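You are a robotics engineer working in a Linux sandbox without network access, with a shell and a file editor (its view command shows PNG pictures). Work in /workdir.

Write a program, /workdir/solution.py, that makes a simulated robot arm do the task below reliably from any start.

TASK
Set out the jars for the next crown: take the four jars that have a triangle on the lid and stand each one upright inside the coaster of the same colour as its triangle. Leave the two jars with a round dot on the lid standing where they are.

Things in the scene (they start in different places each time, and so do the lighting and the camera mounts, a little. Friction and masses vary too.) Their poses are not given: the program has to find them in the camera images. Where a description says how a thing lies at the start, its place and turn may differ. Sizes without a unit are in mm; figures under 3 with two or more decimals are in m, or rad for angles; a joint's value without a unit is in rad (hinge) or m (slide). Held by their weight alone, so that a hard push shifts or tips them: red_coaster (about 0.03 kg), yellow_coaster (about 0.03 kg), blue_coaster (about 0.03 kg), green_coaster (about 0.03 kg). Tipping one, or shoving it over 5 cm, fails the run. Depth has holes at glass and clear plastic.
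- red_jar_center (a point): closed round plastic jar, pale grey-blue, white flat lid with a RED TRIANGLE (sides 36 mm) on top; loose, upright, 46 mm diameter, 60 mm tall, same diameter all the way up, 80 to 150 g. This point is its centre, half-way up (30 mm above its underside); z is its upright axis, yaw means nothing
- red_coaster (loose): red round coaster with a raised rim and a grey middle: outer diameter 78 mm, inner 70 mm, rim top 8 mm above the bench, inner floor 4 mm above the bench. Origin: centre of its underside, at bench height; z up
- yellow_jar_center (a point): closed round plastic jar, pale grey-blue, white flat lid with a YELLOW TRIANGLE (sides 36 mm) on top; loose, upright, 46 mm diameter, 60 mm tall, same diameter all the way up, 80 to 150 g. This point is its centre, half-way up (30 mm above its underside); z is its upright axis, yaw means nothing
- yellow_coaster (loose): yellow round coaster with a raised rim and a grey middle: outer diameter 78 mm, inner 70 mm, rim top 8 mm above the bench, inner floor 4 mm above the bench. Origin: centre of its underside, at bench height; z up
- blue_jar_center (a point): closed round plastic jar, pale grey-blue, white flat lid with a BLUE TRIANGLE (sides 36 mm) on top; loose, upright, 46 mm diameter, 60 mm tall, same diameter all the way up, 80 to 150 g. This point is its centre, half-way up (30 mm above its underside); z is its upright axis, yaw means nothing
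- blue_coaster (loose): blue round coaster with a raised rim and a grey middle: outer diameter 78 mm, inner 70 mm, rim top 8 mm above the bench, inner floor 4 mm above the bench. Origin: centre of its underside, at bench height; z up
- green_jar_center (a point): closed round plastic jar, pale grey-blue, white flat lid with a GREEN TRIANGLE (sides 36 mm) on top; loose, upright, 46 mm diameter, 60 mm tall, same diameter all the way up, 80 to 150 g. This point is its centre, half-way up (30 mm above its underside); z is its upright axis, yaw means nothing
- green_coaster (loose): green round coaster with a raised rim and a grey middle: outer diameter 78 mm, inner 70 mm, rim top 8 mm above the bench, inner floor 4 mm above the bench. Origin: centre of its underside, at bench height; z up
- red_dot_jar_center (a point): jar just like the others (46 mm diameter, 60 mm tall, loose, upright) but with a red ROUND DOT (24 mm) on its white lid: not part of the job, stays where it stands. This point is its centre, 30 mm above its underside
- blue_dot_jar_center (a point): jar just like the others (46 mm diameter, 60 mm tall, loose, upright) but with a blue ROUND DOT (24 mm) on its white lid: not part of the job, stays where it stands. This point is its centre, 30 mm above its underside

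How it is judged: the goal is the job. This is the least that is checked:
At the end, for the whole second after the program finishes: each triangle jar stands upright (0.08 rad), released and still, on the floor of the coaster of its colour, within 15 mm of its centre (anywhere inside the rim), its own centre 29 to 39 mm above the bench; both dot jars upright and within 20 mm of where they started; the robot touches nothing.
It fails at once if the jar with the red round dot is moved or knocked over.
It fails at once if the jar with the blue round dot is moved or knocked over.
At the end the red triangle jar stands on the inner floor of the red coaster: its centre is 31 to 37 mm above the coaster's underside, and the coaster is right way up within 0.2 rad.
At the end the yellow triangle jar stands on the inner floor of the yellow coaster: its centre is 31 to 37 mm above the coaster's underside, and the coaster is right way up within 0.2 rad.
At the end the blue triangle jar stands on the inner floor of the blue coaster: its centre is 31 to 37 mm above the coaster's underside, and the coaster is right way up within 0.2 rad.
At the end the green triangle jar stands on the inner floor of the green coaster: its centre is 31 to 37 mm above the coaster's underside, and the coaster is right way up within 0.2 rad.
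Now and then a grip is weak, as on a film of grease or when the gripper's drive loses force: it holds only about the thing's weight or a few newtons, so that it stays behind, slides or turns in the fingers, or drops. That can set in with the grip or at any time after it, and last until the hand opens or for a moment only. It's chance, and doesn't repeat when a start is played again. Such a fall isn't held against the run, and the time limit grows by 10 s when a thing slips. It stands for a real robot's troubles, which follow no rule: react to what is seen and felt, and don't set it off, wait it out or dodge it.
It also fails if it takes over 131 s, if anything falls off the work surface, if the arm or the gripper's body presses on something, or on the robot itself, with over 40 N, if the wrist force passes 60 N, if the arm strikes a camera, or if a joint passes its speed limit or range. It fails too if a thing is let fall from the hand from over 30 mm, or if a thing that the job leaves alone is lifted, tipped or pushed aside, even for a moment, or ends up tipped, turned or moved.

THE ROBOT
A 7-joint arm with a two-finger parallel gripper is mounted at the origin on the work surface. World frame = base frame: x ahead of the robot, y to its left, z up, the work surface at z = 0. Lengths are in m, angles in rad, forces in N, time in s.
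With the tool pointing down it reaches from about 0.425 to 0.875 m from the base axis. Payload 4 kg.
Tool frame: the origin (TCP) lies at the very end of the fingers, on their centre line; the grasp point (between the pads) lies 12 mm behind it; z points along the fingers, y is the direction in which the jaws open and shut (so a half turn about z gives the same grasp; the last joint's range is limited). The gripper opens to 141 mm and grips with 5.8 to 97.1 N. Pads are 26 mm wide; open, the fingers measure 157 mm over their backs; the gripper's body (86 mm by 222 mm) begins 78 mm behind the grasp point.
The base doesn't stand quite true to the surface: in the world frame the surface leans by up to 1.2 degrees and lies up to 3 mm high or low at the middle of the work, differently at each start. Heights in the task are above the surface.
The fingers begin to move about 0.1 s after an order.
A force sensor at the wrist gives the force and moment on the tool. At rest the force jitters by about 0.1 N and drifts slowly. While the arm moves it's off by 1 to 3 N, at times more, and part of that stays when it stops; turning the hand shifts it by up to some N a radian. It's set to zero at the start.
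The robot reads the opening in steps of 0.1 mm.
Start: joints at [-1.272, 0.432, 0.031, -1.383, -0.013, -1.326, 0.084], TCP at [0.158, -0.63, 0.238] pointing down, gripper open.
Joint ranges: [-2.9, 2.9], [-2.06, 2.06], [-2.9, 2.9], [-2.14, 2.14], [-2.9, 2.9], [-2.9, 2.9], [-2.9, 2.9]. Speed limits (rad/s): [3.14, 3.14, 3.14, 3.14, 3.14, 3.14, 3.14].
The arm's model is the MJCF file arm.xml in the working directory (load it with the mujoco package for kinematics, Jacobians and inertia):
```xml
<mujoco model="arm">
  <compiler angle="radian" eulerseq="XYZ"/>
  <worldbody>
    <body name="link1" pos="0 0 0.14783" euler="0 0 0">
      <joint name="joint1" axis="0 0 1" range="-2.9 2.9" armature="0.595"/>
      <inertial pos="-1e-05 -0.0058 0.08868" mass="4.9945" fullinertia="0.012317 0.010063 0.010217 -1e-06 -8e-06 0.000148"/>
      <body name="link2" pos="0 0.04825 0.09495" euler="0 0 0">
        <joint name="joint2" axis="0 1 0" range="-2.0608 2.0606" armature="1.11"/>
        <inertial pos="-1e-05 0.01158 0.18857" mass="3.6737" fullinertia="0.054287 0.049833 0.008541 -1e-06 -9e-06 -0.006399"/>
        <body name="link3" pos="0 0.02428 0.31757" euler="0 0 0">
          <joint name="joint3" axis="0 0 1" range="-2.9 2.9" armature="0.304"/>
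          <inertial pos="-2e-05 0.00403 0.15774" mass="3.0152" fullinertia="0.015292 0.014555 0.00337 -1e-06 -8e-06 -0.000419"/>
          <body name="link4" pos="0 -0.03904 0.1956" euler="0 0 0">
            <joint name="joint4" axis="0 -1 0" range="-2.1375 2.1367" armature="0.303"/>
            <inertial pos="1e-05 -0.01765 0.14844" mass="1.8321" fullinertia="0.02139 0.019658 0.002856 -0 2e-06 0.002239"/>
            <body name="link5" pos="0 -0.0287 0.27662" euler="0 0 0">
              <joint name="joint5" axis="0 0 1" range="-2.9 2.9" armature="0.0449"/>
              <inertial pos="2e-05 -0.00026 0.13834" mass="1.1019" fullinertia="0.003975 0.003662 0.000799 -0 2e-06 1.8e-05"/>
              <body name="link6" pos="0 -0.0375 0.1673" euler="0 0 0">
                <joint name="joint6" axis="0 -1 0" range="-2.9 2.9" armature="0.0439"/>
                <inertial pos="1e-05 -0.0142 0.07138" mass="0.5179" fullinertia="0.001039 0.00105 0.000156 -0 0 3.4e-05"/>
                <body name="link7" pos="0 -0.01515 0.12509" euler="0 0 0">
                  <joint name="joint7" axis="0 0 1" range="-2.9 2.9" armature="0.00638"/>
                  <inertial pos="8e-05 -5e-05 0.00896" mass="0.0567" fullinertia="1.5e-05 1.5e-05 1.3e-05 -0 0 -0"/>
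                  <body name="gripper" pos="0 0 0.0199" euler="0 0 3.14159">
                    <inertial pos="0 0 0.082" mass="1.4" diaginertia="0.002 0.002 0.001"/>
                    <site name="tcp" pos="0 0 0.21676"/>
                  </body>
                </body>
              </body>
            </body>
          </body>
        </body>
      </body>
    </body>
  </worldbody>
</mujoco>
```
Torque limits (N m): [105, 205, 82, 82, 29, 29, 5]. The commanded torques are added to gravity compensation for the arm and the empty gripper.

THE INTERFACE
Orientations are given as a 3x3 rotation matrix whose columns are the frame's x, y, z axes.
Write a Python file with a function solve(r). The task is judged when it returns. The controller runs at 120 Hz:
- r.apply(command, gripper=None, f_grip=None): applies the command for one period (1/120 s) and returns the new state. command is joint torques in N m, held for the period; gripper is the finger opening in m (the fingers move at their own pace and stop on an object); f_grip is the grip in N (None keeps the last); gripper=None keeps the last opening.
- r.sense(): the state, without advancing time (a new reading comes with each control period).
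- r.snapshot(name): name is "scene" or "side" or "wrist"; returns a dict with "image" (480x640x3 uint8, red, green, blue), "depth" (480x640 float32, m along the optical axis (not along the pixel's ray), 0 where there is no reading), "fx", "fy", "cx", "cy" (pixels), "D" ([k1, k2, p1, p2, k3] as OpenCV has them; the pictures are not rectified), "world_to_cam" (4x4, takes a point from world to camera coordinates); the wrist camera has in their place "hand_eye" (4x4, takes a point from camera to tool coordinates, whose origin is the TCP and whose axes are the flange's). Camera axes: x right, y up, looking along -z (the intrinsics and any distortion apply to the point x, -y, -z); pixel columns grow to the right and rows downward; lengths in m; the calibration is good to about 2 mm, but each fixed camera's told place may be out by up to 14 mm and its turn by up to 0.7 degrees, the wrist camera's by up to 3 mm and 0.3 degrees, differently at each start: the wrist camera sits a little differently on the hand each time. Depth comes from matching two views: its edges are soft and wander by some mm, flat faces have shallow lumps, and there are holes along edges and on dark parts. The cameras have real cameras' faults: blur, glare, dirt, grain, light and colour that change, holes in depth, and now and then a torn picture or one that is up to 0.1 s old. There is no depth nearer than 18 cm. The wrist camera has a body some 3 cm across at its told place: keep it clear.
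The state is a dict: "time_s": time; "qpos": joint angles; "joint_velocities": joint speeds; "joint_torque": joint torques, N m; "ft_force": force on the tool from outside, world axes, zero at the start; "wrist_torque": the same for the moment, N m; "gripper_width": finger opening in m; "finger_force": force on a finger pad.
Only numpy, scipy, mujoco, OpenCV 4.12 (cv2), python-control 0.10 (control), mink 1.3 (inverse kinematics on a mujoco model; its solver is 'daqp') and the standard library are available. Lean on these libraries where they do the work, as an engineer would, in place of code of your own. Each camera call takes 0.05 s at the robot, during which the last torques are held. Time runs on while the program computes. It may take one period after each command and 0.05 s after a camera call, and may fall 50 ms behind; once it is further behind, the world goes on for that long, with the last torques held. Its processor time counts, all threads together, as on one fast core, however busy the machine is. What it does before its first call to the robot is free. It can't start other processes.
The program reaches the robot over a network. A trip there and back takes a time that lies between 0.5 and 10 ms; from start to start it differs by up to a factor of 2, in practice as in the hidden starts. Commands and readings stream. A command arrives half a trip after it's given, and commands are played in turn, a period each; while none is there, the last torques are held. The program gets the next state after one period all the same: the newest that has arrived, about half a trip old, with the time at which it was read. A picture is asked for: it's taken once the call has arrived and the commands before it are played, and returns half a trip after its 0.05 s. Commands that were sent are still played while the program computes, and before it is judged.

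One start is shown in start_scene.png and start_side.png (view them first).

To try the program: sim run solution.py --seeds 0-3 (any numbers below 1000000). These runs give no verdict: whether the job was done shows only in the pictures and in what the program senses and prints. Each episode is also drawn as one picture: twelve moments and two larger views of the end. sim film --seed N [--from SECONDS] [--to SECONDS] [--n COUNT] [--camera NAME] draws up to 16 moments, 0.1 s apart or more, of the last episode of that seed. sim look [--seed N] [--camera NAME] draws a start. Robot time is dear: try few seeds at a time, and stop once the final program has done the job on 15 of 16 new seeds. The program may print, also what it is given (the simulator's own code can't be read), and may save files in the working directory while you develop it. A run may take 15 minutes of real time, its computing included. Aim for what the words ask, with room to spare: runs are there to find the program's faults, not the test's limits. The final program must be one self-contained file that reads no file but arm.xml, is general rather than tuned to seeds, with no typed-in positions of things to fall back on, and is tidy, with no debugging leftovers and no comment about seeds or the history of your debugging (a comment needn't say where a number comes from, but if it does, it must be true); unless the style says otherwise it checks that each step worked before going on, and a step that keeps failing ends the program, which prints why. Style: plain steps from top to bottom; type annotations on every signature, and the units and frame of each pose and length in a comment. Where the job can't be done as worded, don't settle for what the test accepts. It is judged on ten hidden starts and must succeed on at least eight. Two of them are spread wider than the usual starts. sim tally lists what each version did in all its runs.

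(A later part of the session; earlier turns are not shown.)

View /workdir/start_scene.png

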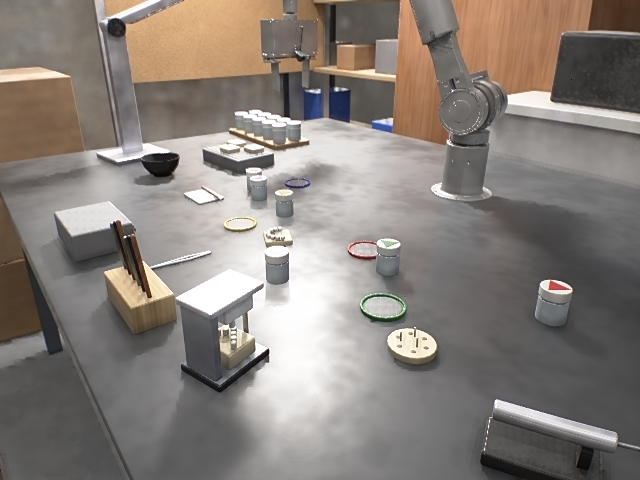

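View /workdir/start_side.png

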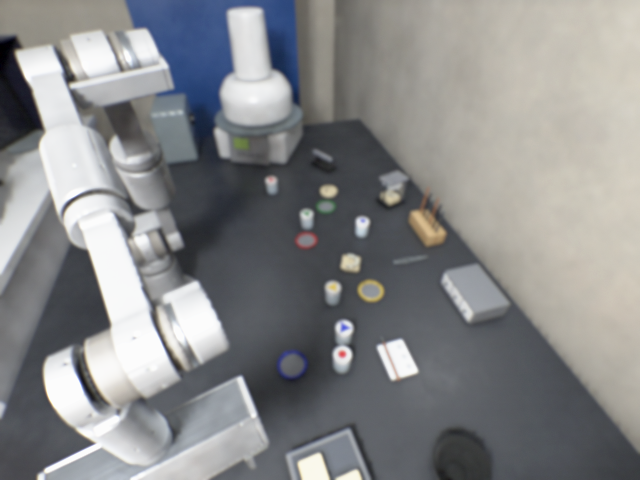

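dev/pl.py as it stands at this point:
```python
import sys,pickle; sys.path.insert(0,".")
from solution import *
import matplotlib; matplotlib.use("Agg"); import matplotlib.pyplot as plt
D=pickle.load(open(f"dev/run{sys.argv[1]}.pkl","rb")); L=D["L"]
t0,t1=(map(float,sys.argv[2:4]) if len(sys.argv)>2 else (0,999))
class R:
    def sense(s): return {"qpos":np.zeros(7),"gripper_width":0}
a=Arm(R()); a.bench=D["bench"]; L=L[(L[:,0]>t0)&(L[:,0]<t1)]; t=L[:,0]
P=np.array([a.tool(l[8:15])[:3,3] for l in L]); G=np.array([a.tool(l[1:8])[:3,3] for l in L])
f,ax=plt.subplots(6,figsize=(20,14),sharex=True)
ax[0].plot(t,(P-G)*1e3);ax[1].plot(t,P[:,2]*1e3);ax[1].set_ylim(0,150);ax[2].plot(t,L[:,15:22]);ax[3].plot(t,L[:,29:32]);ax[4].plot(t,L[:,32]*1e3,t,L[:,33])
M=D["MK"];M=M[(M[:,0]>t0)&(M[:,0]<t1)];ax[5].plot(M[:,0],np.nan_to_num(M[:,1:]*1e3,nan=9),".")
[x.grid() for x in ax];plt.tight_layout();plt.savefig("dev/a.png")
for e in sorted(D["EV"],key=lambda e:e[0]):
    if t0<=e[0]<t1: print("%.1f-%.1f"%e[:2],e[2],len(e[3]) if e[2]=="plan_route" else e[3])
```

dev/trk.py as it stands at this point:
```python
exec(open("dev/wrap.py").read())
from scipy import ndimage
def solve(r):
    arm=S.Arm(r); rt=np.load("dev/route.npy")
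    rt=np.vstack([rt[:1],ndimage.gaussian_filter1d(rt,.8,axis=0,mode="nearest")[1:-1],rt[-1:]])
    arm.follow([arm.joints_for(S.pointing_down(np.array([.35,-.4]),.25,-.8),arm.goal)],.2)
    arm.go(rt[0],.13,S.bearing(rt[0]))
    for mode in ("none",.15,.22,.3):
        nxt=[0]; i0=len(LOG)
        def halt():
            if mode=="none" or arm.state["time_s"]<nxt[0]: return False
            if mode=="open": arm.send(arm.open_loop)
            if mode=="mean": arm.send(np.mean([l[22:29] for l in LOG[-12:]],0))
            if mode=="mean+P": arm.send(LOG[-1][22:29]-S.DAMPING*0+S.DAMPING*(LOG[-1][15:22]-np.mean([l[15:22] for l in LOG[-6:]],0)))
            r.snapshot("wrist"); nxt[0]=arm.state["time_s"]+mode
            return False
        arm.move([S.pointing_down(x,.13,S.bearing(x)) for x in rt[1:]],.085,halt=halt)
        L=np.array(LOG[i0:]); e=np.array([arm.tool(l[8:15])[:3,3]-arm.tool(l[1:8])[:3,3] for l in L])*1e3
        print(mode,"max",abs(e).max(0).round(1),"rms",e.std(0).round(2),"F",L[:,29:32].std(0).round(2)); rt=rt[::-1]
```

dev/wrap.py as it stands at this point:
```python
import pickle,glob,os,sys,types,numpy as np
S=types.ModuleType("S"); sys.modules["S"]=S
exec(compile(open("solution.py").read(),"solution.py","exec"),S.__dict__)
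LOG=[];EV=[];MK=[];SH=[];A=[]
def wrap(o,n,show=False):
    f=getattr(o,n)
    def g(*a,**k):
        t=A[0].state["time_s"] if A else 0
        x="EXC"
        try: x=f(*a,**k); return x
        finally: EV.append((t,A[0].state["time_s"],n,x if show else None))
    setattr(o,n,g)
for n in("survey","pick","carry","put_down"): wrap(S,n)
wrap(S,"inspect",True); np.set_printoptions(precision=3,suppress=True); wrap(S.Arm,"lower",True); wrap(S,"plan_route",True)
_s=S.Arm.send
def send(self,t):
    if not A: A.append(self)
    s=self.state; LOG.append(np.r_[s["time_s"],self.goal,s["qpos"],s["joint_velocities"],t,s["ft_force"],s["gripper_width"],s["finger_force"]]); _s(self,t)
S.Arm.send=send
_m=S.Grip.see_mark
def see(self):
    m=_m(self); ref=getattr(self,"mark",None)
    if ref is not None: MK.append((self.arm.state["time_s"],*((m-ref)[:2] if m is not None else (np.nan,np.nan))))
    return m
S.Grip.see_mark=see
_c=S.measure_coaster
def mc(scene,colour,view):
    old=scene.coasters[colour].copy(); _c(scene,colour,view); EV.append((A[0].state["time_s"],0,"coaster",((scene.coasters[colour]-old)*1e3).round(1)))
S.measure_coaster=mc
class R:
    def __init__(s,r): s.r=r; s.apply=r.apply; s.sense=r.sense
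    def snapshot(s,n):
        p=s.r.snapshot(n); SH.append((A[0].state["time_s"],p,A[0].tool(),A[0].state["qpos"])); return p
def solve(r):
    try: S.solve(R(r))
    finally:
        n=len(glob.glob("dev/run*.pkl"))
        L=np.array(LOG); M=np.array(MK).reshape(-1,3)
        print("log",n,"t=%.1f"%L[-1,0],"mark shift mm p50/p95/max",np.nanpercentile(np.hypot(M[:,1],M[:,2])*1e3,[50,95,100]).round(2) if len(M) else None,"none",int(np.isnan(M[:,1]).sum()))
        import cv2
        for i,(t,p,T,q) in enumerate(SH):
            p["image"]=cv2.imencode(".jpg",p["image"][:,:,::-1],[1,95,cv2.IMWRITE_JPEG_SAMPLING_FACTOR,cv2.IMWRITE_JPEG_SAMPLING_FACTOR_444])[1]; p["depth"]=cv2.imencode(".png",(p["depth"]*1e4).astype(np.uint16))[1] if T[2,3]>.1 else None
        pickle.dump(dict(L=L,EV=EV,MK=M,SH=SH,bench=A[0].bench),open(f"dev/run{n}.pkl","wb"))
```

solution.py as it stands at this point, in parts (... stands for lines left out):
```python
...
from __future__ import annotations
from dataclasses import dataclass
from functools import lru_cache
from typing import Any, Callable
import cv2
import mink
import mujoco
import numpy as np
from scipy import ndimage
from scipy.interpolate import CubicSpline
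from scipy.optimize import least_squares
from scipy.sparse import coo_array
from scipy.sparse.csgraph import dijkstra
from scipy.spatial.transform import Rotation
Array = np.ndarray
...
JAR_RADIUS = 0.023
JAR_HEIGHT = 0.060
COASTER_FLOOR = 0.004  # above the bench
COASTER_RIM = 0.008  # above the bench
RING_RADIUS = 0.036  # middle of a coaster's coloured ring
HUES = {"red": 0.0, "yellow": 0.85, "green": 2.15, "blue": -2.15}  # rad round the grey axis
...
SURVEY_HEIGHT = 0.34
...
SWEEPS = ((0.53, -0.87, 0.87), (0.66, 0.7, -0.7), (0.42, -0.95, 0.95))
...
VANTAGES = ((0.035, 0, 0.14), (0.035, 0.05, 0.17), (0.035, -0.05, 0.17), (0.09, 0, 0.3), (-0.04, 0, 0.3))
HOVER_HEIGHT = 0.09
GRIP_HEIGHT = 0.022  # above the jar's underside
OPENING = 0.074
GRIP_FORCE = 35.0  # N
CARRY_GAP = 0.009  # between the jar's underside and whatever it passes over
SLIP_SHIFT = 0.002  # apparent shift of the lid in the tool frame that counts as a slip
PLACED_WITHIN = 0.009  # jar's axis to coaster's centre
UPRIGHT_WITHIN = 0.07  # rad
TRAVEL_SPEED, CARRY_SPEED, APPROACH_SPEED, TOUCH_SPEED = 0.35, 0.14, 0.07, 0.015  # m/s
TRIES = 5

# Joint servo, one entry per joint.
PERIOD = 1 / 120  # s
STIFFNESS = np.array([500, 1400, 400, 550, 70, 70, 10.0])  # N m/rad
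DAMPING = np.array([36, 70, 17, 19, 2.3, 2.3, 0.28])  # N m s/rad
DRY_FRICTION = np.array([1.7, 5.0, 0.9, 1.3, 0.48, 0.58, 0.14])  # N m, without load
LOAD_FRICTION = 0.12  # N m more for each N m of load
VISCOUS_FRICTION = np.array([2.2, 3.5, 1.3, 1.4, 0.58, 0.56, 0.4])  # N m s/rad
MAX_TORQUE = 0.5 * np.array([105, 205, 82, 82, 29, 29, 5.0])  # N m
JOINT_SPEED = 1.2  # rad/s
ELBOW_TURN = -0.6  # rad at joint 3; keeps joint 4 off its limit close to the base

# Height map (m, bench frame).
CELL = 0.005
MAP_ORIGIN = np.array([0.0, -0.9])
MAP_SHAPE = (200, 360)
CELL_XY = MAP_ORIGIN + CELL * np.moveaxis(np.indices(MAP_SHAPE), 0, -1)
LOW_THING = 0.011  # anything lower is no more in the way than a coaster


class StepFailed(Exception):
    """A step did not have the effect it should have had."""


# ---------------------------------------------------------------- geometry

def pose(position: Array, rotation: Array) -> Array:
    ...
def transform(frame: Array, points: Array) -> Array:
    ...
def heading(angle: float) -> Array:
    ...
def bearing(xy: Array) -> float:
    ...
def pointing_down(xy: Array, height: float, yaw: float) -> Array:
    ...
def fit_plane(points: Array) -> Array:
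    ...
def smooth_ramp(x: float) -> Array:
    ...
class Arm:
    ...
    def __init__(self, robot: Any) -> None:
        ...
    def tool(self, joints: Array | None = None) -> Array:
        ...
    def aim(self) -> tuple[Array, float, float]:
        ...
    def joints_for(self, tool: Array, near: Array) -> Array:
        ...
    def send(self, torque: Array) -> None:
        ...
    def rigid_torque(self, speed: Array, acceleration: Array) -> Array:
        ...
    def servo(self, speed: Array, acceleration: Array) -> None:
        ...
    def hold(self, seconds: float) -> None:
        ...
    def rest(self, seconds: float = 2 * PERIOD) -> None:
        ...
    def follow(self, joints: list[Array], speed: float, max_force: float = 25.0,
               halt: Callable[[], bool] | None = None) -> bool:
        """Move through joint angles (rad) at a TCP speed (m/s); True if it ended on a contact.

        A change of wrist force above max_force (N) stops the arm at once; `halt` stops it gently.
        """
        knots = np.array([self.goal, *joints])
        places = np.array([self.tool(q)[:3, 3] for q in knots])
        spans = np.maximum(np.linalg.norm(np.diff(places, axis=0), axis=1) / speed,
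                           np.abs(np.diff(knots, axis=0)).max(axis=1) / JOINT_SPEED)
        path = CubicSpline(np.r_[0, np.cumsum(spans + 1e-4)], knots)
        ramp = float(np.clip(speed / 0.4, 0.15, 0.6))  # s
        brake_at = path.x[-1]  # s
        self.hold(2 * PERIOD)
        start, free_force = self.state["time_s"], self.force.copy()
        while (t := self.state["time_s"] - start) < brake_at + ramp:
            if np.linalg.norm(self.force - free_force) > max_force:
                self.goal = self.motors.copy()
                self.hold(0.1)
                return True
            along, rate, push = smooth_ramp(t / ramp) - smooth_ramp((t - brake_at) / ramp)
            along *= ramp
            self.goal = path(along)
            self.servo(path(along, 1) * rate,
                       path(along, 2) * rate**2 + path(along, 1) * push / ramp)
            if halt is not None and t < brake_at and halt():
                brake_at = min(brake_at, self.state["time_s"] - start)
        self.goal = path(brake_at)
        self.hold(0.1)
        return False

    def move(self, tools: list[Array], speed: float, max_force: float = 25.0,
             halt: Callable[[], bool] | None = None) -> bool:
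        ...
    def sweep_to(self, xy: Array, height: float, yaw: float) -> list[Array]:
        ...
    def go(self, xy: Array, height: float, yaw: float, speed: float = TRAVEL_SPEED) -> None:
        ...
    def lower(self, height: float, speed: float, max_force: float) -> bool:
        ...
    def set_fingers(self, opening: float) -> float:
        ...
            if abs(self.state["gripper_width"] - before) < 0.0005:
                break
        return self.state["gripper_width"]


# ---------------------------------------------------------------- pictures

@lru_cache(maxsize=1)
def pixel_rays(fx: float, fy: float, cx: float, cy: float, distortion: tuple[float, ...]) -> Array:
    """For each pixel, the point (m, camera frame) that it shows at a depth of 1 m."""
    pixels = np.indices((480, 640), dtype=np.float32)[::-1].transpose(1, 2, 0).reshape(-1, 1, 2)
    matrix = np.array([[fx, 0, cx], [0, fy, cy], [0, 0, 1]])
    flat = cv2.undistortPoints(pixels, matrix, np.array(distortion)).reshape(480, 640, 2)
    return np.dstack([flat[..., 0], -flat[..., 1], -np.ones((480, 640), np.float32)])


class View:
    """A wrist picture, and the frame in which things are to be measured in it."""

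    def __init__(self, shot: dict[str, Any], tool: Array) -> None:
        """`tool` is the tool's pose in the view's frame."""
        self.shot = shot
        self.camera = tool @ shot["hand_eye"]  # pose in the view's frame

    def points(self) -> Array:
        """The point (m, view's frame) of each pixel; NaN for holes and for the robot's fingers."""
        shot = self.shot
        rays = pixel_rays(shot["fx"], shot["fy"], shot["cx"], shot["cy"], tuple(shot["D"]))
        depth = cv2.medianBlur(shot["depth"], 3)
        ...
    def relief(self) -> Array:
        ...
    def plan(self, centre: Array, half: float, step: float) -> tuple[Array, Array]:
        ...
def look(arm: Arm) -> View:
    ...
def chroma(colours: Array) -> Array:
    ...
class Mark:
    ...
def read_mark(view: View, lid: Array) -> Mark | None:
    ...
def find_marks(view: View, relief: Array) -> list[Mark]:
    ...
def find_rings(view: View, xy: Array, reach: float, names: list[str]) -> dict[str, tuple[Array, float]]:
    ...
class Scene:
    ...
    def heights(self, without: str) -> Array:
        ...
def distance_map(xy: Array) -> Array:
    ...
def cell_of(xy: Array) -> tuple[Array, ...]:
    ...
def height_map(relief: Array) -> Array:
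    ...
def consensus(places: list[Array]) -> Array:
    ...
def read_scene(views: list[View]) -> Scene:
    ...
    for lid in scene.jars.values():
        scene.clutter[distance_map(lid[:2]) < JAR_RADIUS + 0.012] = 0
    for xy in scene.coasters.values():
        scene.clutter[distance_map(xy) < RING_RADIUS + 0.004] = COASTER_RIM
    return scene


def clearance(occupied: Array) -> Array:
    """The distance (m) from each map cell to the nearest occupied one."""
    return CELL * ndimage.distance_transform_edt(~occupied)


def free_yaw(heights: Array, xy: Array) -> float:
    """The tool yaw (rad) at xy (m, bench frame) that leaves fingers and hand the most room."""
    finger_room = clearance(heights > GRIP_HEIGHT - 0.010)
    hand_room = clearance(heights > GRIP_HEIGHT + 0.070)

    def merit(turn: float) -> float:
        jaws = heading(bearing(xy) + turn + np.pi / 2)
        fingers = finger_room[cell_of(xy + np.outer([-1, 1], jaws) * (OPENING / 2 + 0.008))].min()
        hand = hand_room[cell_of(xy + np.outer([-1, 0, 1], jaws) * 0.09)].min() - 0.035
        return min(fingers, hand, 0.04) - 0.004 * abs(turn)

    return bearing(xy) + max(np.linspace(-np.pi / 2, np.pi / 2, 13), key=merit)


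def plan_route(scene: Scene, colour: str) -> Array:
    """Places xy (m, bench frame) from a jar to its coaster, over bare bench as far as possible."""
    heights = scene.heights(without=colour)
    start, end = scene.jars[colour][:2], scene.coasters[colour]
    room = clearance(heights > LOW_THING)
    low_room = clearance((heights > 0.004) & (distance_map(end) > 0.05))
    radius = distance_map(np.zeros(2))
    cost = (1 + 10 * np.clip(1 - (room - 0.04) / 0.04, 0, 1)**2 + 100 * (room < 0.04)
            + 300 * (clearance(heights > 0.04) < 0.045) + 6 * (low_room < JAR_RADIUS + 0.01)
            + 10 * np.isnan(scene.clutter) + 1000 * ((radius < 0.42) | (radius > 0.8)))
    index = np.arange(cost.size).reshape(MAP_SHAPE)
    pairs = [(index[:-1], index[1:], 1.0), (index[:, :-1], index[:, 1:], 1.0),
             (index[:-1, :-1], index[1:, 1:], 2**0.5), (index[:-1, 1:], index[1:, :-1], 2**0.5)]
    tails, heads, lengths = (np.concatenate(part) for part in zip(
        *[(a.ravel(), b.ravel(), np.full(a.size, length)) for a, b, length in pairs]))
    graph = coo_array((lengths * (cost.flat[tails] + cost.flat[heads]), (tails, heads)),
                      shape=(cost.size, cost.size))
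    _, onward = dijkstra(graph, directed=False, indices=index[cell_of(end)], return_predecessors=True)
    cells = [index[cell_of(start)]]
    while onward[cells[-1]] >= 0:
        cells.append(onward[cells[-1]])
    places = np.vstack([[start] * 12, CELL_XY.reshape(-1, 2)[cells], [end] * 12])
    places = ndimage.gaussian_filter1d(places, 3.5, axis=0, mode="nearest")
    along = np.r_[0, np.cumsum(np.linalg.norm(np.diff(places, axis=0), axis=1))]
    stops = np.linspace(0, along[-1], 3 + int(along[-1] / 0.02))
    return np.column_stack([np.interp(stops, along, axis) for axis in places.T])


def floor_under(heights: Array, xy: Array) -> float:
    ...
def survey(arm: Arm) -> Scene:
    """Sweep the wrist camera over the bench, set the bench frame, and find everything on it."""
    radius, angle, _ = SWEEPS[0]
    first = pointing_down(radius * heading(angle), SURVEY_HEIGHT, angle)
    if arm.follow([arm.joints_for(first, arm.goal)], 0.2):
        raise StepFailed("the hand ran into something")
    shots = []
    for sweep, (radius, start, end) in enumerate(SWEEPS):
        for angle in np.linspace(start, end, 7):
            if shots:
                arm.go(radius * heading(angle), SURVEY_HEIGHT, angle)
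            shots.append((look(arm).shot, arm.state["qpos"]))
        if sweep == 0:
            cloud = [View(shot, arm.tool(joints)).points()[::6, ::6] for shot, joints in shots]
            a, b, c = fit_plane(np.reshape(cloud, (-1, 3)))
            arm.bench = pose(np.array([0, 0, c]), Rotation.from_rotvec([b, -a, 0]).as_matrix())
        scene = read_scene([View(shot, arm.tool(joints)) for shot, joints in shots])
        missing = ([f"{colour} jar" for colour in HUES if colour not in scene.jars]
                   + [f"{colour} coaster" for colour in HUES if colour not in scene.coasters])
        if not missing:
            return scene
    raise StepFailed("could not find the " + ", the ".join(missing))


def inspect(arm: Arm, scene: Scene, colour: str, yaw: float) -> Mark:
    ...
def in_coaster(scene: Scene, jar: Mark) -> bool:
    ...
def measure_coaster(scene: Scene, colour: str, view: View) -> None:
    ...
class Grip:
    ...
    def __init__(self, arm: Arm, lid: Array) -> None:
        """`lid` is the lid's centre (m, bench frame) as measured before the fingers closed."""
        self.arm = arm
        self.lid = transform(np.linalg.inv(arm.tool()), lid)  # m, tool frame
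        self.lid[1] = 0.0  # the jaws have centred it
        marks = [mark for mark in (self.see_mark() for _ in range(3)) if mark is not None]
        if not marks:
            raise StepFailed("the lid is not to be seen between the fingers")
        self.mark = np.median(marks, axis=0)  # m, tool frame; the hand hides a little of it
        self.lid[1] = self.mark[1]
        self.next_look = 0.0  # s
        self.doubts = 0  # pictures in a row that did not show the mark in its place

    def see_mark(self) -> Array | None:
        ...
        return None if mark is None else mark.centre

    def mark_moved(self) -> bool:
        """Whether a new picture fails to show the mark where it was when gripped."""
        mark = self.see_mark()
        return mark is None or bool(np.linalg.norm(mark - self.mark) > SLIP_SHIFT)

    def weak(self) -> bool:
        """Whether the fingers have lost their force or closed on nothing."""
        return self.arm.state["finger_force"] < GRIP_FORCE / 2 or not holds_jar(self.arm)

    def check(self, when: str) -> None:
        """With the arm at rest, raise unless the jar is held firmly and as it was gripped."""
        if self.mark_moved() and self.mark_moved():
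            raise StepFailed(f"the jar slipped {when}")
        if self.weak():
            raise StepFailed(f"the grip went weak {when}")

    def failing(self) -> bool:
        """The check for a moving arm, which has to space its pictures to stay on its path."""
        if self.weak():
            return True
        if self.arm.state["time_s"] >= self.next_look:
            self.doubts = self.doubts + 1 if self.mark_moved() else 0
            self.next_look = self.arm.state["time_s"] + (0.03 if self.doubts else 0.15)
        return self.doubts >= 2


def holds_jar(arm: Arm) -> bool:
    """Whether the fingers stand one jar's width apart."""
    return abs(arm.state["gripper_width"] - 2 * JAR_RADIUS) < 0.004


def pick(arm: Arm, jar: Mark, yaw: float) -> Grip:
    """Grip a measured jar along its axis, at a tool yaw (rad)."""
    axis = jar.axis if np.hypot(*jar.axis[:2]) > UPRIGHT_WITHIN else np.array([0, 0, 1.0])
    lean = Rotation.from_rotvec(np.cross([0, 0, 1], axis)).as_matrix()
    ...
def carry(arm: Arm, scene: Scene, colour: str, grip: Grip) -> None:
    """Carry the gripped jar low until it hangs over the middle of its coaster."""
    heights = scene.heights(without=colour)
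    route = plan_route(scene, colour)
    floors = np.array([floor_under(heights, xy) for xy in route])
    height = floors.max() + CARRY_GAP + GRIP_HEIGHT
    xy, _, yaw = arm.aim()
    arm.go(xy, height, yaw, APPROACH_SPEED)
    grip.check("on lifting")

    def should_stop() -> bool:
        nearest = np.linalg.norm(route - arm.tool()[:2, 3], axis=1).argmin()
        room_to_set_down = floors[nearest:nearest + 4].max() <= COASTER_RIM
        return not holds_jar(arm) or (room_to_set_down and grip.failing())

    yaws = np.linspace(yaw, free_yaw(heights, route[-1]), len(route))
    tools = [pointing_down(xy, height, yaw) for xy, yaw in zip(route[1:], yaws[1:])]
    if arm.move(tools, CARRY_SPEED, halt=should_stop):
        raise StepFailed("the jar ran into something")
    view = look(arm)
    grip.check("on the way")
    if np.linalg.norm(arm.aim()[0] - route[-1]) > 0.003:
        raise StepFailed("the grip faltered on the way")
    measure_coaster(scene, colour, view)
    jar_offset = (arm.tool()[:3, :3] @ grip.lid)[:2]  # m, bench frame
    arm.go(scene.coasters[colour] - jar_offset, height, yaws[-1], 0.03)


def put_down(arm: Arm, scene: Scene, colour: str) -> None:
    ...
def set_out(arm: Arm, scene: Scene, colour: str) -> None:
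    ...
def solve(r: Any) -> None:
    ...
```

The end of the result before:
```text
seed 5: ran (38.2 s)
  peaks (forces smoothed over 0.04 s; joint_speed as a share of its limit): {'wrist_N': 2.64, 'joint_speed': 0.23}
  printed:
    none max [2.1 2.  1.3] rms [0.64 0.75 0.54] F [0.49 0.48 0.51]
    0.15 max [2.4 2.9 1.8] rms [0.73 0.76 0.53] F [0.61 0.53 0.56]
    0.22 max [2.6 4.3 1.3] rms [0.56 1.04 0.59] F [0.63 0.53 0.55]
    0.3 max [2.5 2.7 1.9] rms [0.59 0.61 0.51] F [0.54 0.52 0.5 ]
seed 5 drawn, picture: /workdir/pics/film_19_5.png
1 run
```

```bash
cd /workdir && python - <<'E'
s=open("solution.py").read()
def rep(a,b):
    global s
    assert s.count(a)==1,(s.count(a),a)
    s=s.replace(a,b)
rep("0.35, 0.14, 0.07, 0.015","0.35, 0.085, 0.07, 0.015")
rep("""brake_at = min(brake_at, self.state["time_s"] - start)""","""brake_at = min(brake_at, self.robot.sense()["time_s"] - start)""")
rep("@lru_cache(maxsize=1)","@lru_cache(maxsize=3)")
rep('''    """A wrist picture, and the frame in which things are to be measured in it."""

    def __init__(self, shot: dict[str, Any], tool: Array) -> None:
        """`tool` is the tool's pose in the view's frame."""
        self.shot = shot
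        self.camera = tool @ shot["hand_eye"]  # pose in the view's frame
''','''    """A picture, and the frame in which things are to be measured in it."""

    def __init__(self, shot: dict[str, Any], mount: Array) -> None:
        """`mount` is the pose, in the view's frame, of the tool (wrist camera) or the world."""
        self.shot = shot
        on_mount = shot["hand_eye"] if "hand_eye" in shot else np.linalg.inv(shot["world_to_cam"])
        self.camera = mount @ on_mount  # pose in the view's frame
''')
rep('''def clearance(''','''def add_furniture(scene: Scene, view: View) -> None:
    """Add the tall things beyond the wrist camera's sweep from a fixed camera's view."""
    relief = view.relief()
    relief[relief[..., 2] > 0.3] = np.nan  # m; a hand at work passes below that
    heights = height_map(relief)
    beyond = np.isnan(scene.clutter) & (distance_map(np.zeros(2)) > 0.75)  # m; not the arm itself
    tall = beyond & ndimage.binary_closing(heights > TALL_THING)
    scene.clutter[tall] = np.fmax(heights[tall], TALL_THING + 0.001)


def clearance(''')
rep("LOW_THING = 0.011  # anything lower is no more in the way than a coaster\n","LOW_THING = 0.011  # anything lower is no more in the way than a coaster\nTALL_THING = 0.09  # anything higher is in the way of the gripper's body\n")
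rep("clearance(heights > GRIP_HEIGHT + 0.070)","clearance(heights > TALL_THING)")
a=s.index("def plan_route"); b=s.index("    index = np.arange(cost.size)")
s=s[:a]+'''def route_costs(scene: Scene, colour: str) -> Array:
    """For each map cell, how much it counts against a route to carry the named jar over it."""
    heights = scene.heights(without=colour)
    low_things = (heights > 0.004) & (distance_map(scene.coasters[colour]) > 0.05)
    unseen = ndimage.binary_opening(np.isnan(scene.clutter), iterations=3)
    radius = distance_map(np.zeros(2))
    costs = 1.0 + 1000 * ((radius < 0.42) | (radius > 0.82))  # m, reach
    for occupied, keep_off, weight in ((low_things, 0.035, 6),  # distances in m
                                       (heights > LOW_THING, 0.04, 100),
                                       (heights > 0.04, 0.045, 300),
                                       (heights > TALL_THING, 0.125, 300),
                                       (unseen, 0.035, 30)):
        intrusion = np.clip(1 - (clearance(occupied) - keep_off) / 0.04, 0, None)
        costs += weight * (0.05 * intrusion**2 + (intrusion > 1))
    return costs


def plan_route(scene: Scene, colour: str) -> Array:
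    """Places xy (m, bench frame) from a jar to its coaster, over bare bench as far as possible."""
    start, end = scene.jars[colour][:2], scene.coasters[colour]
    cost = route_costs(scene, colour)
'''+s[b:]
rep('''    """The distance (m) from each map cell to the nearest occupied one."""
''','''    """The distance (m) from each map cell to the nearest occupied one."""
    if not occupied.any():
        return np.full(MAP_SHAPE, np.inf)
''')
rep('''    radius, angle, _ = SWEEPS[0]
''','''    overviews = [arm.robot.snapshot(name) for name in ("scene", "side")]
    radius, angle, _ = SWEEPS[0]
''')
rep('''        if not missing:
''','''        if not missing:
            for shot in overviews:
                add_furniture(scene, View(shot, np.linalg.inv(arm.bench)))
''')
rep("        self.doubts = 0  # pictures in a row that did not show the mark in its place\n","        self.went_weak = False\n")
a=s.index("    def weak("); b=s.index("def holds_jar")
s=s[:a]+'''    def weak(self) -> bool:
        """Whether the fingers have lost their force, or the jar, at any time that this was asked."""
        if self.arm.state["finger_force"] < GRIP_FORCE / 2 or not holds_jar(self.arm):
            self.went_weak = True
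        return self.went_weak

    def in_doubt(self) -> bool:
        """The quick check for a moving arm, which has to space its pictures to stay on its path."""
        if self.weak():
            return True
        if self.arm.state["time_s"] < self.next_look:
            return False
        self.next_look = self.arm.state["time_s"] + 0.2
        return self.mark_moved()

    def check(self, when: str) -> None:
        """Rest the arm, and raise unless the jar is held firmly and as it was gripped."""
        self.arm.rest()
        if self.mark_moved() and self.mark_moved():  # a single picture may be torn
            raise StepFailed(f"the jar slipped {when}")
        if self.weak():
            raise StepFailed(f"the grip went weak {when}")


'''+s[b:]
a=s.index("    def should_stop"); b=s.index("    jar_offset =")
s=s[:a]+'''    def progress() -> int:
        return int(np.linalg.norm(route - arm.aim()[0], axis=1).argmin())

    def should_stop() -> bool:
        room_to_set_down = floors[progress():][:3].max() <= COASTER_RIM
        return not holds_jar(arm) or (room_to_set_down and grip.in_doubt())

    yaws = np.linspace(yaw, free_yaw(heights, route[-1]), len(route))
    tools = [pointing_down(place, height, turn) for place, turn in zip(route, yaws)]
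    while np.linalg.norm(arm.aim()[0] - route[-1]) > 0.012:
        if arm.move(tools[progress() + 1:] or tools[-1:], CARRY_SPEED, halt=should_stop):
            raise StepFailed("the jar ran into something")
        grip.check("on the way")
    measure_coaster(scene, colour, look(arm))
'''+s[b:]
rep("height, yaws[-1], 0.03)","height, arm.aim()[2], 0.03)")
open("solution.py","w").write(s)
s=open("dev/wrap.py").read()
s=s.replace("p=s.r.snapshot(n); SH","p=s.r.snapshot(n)\n        if n!='wrist': return p\n        SH")
s=s.replace("class R:","""_p=S.plan_route
MAPS=[]
def pr(scene,colour):
    r=_p(scene,colour); MAPS.append((scene.heights(colour).astype(np.float16),np.isnan(scene.clutter),r,colour)); return r
S.plan_route=pr
class R:""").replace("dict(L=L,","dict(MAPS=MAPS,L=L,")
open("dev/wrap.py","w").write(s)
E
cat > dev/mp.py <<'E'
import sys,pickle; sys.path.insert(0,".")
from solution import *
import matplotlib; matplotlib.use("Agg"); import matplotlib.pyplot as plt
ns=sys.argv[1:]; f,ax=plt.subplots((len(ns)+1)//2,2,figsize=(20,5.3*((len(ns)+1)//2)),squeeze=False)
class R:
    def sense(s): return {"qpos":np.zeros(7),"gripper_width":0}
a=Arm(R())
for n,x in zip(ns,ax.flat):
    D=pickle.load(open(f"dev/run{n}.pkl","rb")); H,U,_,_=D["MAPS"][0]; a.bench=D["bench"]
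    x.imshow(np.where(U,np.nan,H.astype(float)),extent=(-.9025,.8975,.9975,-.0025),vmin=0,vmax=.12,cmap="turbo"); x.set_ylim(1,.1); x.set_title(n)
    for H,U,r,c in D["MAPS"]:
        H=H.astype(float); x.plot(r[:,1],r[:,0],".-",color=c)
        print(n,c,"floor %.3f"%max(floor_under(H,p) for p in r),"jar-room %.3f"%clearance(H>.04)[cell_of(r)].min(),"low-room %.3f"%clearance(H>.011)[cell_of(r)].min(),"len",len(r))
    L=D["L"][::3]; P=np.array([a.tool(l[8:15])[:3,3] for l in L]); G=np.array([a.tool(l[1:8])[:3,3] for l in L]); lo=G[:,2]<.08
    print("  low-level max err",(abs(P-G)[lo].max(0)*1e3).round(1),"qmax",abs(L[:,8:15]).max(0).round(2))
    print("  touch z",[(round(1e3*np.interp(e[1],L[:,0],P[:,2]),1),e[3]) for e in D["EV"] if e[2]=="lower"], "coaster",[float(np.hypot(*e[3]).round(1)) for e in D["EV"] if e[2]=="coaster"])
plt.tight_layout();plt.savefig("dev/a.png")
E
sim run dev/wrap.py --seeds 6-9; python dev/mp.py 4 5 6 7
```

```text
seed 6: ran (98.21 s, 2.28 s of it while the program computed)
  peaks (forces smoothed over 0.04 s; joint_speed as a share of its limit): {'wrist_N': 7.32, 'joint_speed': 0.26}
  printed:
    yellow: stands in its coaster, 2.2 mm from the centre
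    blue: stands in its coaster, 2.3 mm from the centre
    green: stands in its coaster, 2.6 mm from the centre
    red: the grip went weak on lifting
    red: stands in its coaster, 3.8 mm from the centre
    log 7 t=96.4 mark shift mm p50/p95/max [0.08 0.78 1.96] none 0
seed 7: ran (83.56 s, 2.97 s of it while the program computed)
  peaks (forces smoothed over 0.04 s; joint_speed as a share of its limit): {'wrist_N': 7.39, 'joint_speed': 0.3}
  printed:
    blue: stands in its coaster, 3.1 mm from the centre
    green: stands in its coaster, 3.1 mm from the centre
    red: the grip went weak on lifting
    red: stands in its coaster, 2.1 mm from the centre
    yellow: stands in its coaster, 1.9 mm from the centre
    log 4 t=81.4 mark shift mm p50/p95/max [0.18 0.35 0.38] none 0
seed 8: ran (79.14 s, 2.23 s of it while the program computed)
  peaks (forces smoothed over 0.04 s; joint_speed as a share of its limit): {'wrist_N': 6.69, 'joint_speed': 0.37}
  printed:
    yellow: stands in its coaster, 3.1 mm from the centre
    red: stands in its coaster, 2.2 mm from the centre
    green: stands in its coaster, 2.5 mm from the centre
    blue: stands in its coaster, 2.0 mm from the centre
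    log 5 t=77.4 mark shift mm p50/p95/max [0.14 0.42 0.58] none 0
seed 9: ran (89.38 s, 2.32 s of it while the program computed)
  peaks (forces smoothed over 0.04 s; joint_speed as a share of its limit): {'wrist_N': 8.3, 'joint_speed': 0.24}
  printed:
    yellow: stands in its coaster, 2.4 mm from the centre
    red: stands in its coaster, 2.0 mm from the centre
    blue: the grip went weak on lifting
    blue: stands in its coaster, 0.6 mm from the centre
    green: stands in its coaster, 0.7 mm from the centre
    log 6 t=87.7 mark shift mm p50/p95/max [0.16 0.58 0.63] none 0
seed 6 drawn, picture: /workdir/pics/film_23_6.png
seed 7 drawn, picture: /workdir/pics/film_23_7.png
seed 8 drawn, picture: /workdir/pics/film_23_8.png
seed 9 drawn, picture: /workdir/pics/film_23_9.png
4 run
4 blue floor 0.008 jar-room 0.110 low-room 0.110 len 16
4 green floor 0.008 jar-room 0.085 low-room 0.063 len 7
4 red floor 0.008 jar-room 0.056 low-room 0.056 len 18
4 red floor 0.008 jar-room 0.056 low-room 0.056 len 18
4 yellow floor 0.008 jar-room 0.065 low-room 0.040 len 40
  low-level max err [4.6 3.6 2. ] qmax [1.55 0.83 0.6  2.08 0.52 1.48 0.34]
  touch z [(np.float64(26.8), True), (np.float64(26.2), True), (np.float64(20.3), False), (np.float64(26.2), True), (np.float64(27.1), True)] coaster [1.7, 1.0, 1.5, 1.3, 0.8, 0.7, 0.4, 0.5]
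5 yellow floor 0.008 jar-room 0.082 low-room 0.043 len 42
5 red floor 0.008 jar-room 0.092 low-room 0.092 len 10
5 green floor 0.008 jar-room 0.055 low-room 0.055 len 35
5 blue floor 0.008 jar-room 0.070 low-room 0.070 len 14
  low-level max err [4.5 5.5 1.9] qmax [1.42 0.92 0.6  2.05 0.51 1.48 0.82]
  touch z [(np.float64(26.0), True), (np.float64(26.0), True), (np.float64(26.5), True), (np.float64(26.2), True)] coaster [1.7, 1.3, 1.2, 0.6, 1.3, 0.8, 1.3, 1.0]
6 yellow floor 0.008 jar-room 0.056 low-room 0.056 len 29
6 red floor 0.008 jar-room 0.083 low-room 0.065 len 23
6 blue floor 0.008 jar-room 0.070 low-room 0.070 len 27
6 blue floor 0.008 jar-room 0.070 low-room 0.070 len 27
6 green floor 0.008 jar-room 0.085 low-room 0.083 len 21
  low-level max err [5.2 4.5 2.1] qmax [1.42 0.89 0.6  2.05 0.5  1.48 0.33]
  touch z [(np.float64(26.0), True), (np.float64(25.6), True), (np.float64(20.2), False), (np.float64(26.2), True), (np.float64(26.2), True)] coaster [0.4, 0.4, 1.6, 0.6, 1.0, 0.7, 1.3, 0.5]
7 yellow floor 0.008 jar-room 0.089 low-room 0.089 len 11
7 blue floor 0.008 jar-room 0.056 low-room 0.055 len 43
7 green floor 0.008 jar-room 0.055 low-room 0.055 len 32
7 red floor 0.008 jar-room 0.083 low-room 0.067 len 42
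7 red floor 0.008 jar-room 0.083 low-room 0.070 len 42
  low-level max err [4.7 8.6 2.5] qmax [1.42 0.91 0.6  2.05 0.52 1.48 0.63]
  touch z [(np.float64(26.7), True), (np.float64(26.1), True), (np.float64(25.9), True), (np.float64(20.6), False), (np.float64(26.3), True)] coaster [1.1, 0.7, 1.6, 0.9, 1.5, 0.9, 0.9, 1.6]
```

View /workdir/dev/a.png

```bash
cd /workdir; cp dev/a.png dev/c.png; python dev/pl.py 7 | head -0; cp dev/a.png dev/b.png; cp dev/c.png dev/a.png; python dev/pl.py 7 >/dev/null; cp dev/a.png dev/b.png; cp dev/c.png dev/a.png
```

View /workdir/dev/b.png

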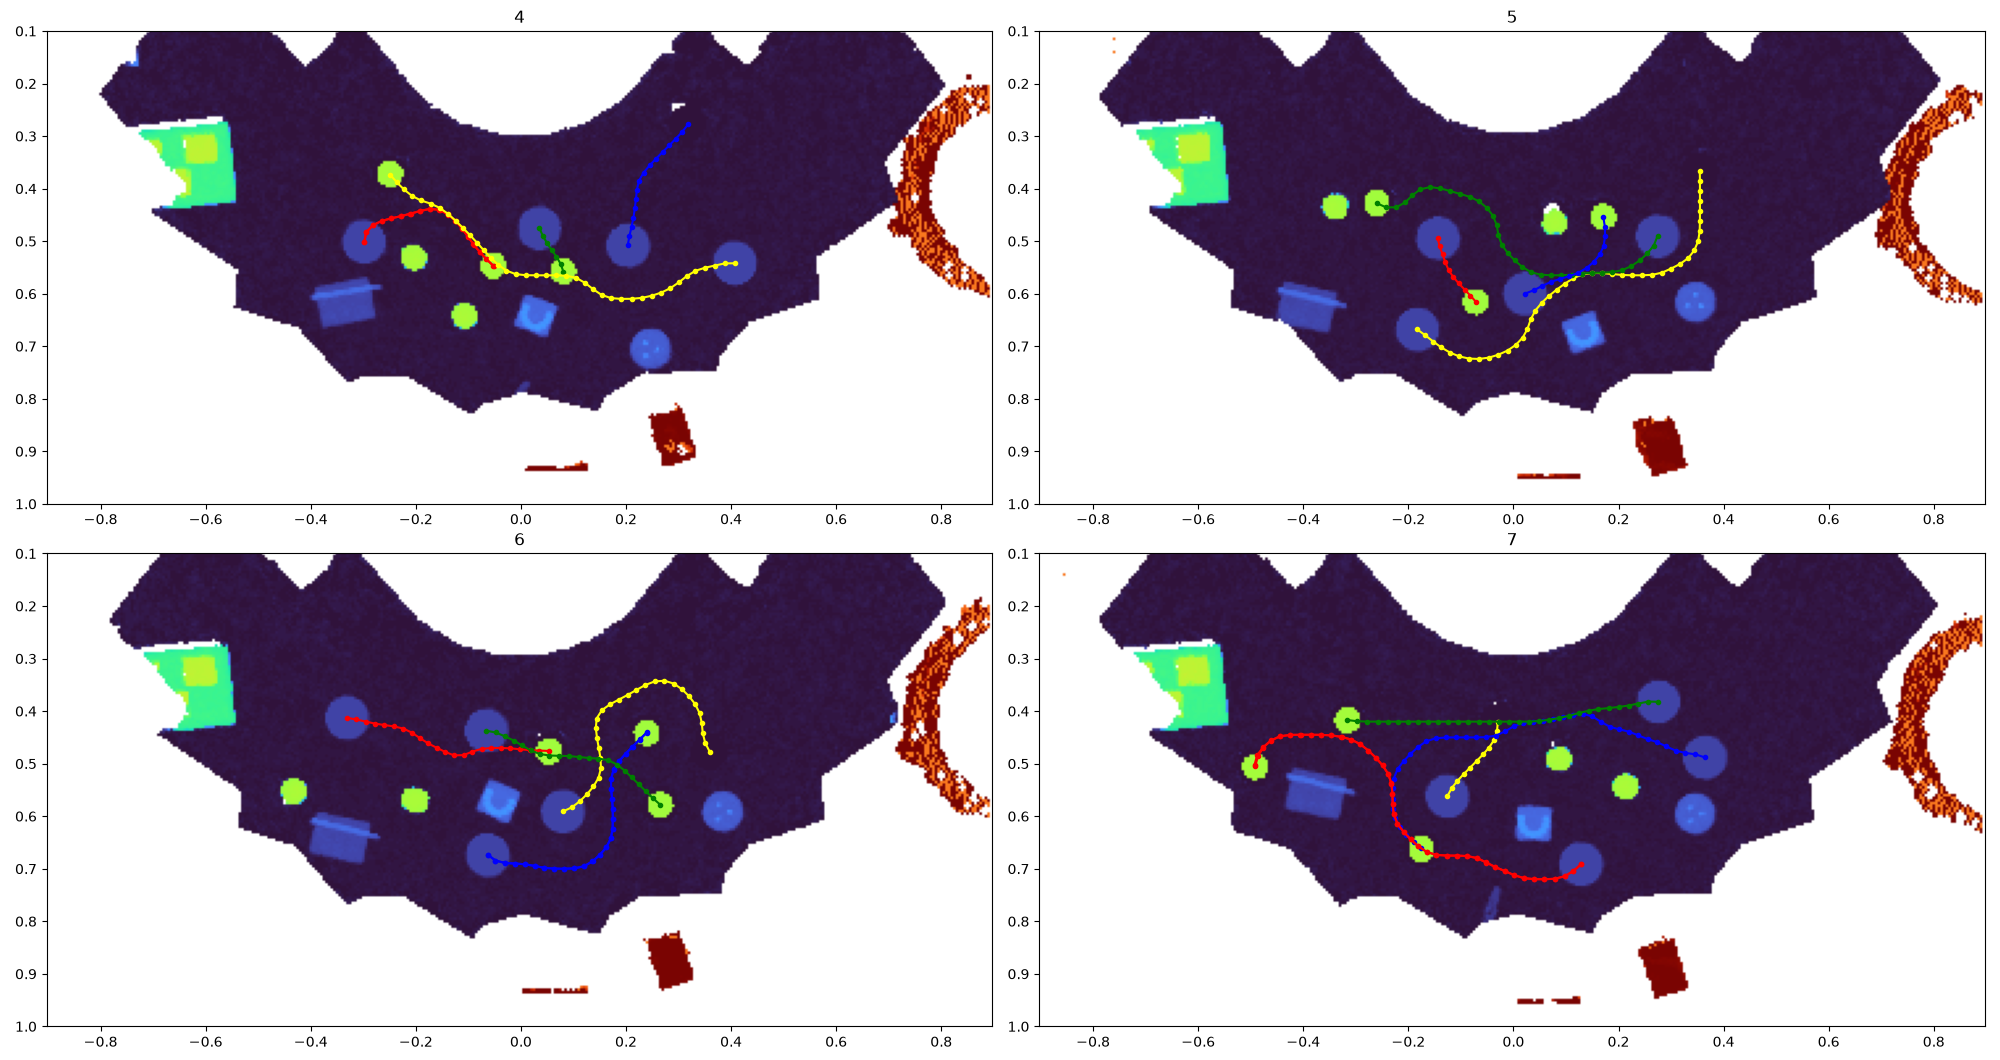

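```text
Exception ignored on flushing sys.stdout:
BrokenPipeError: [Errno 32] Broken pipe
```

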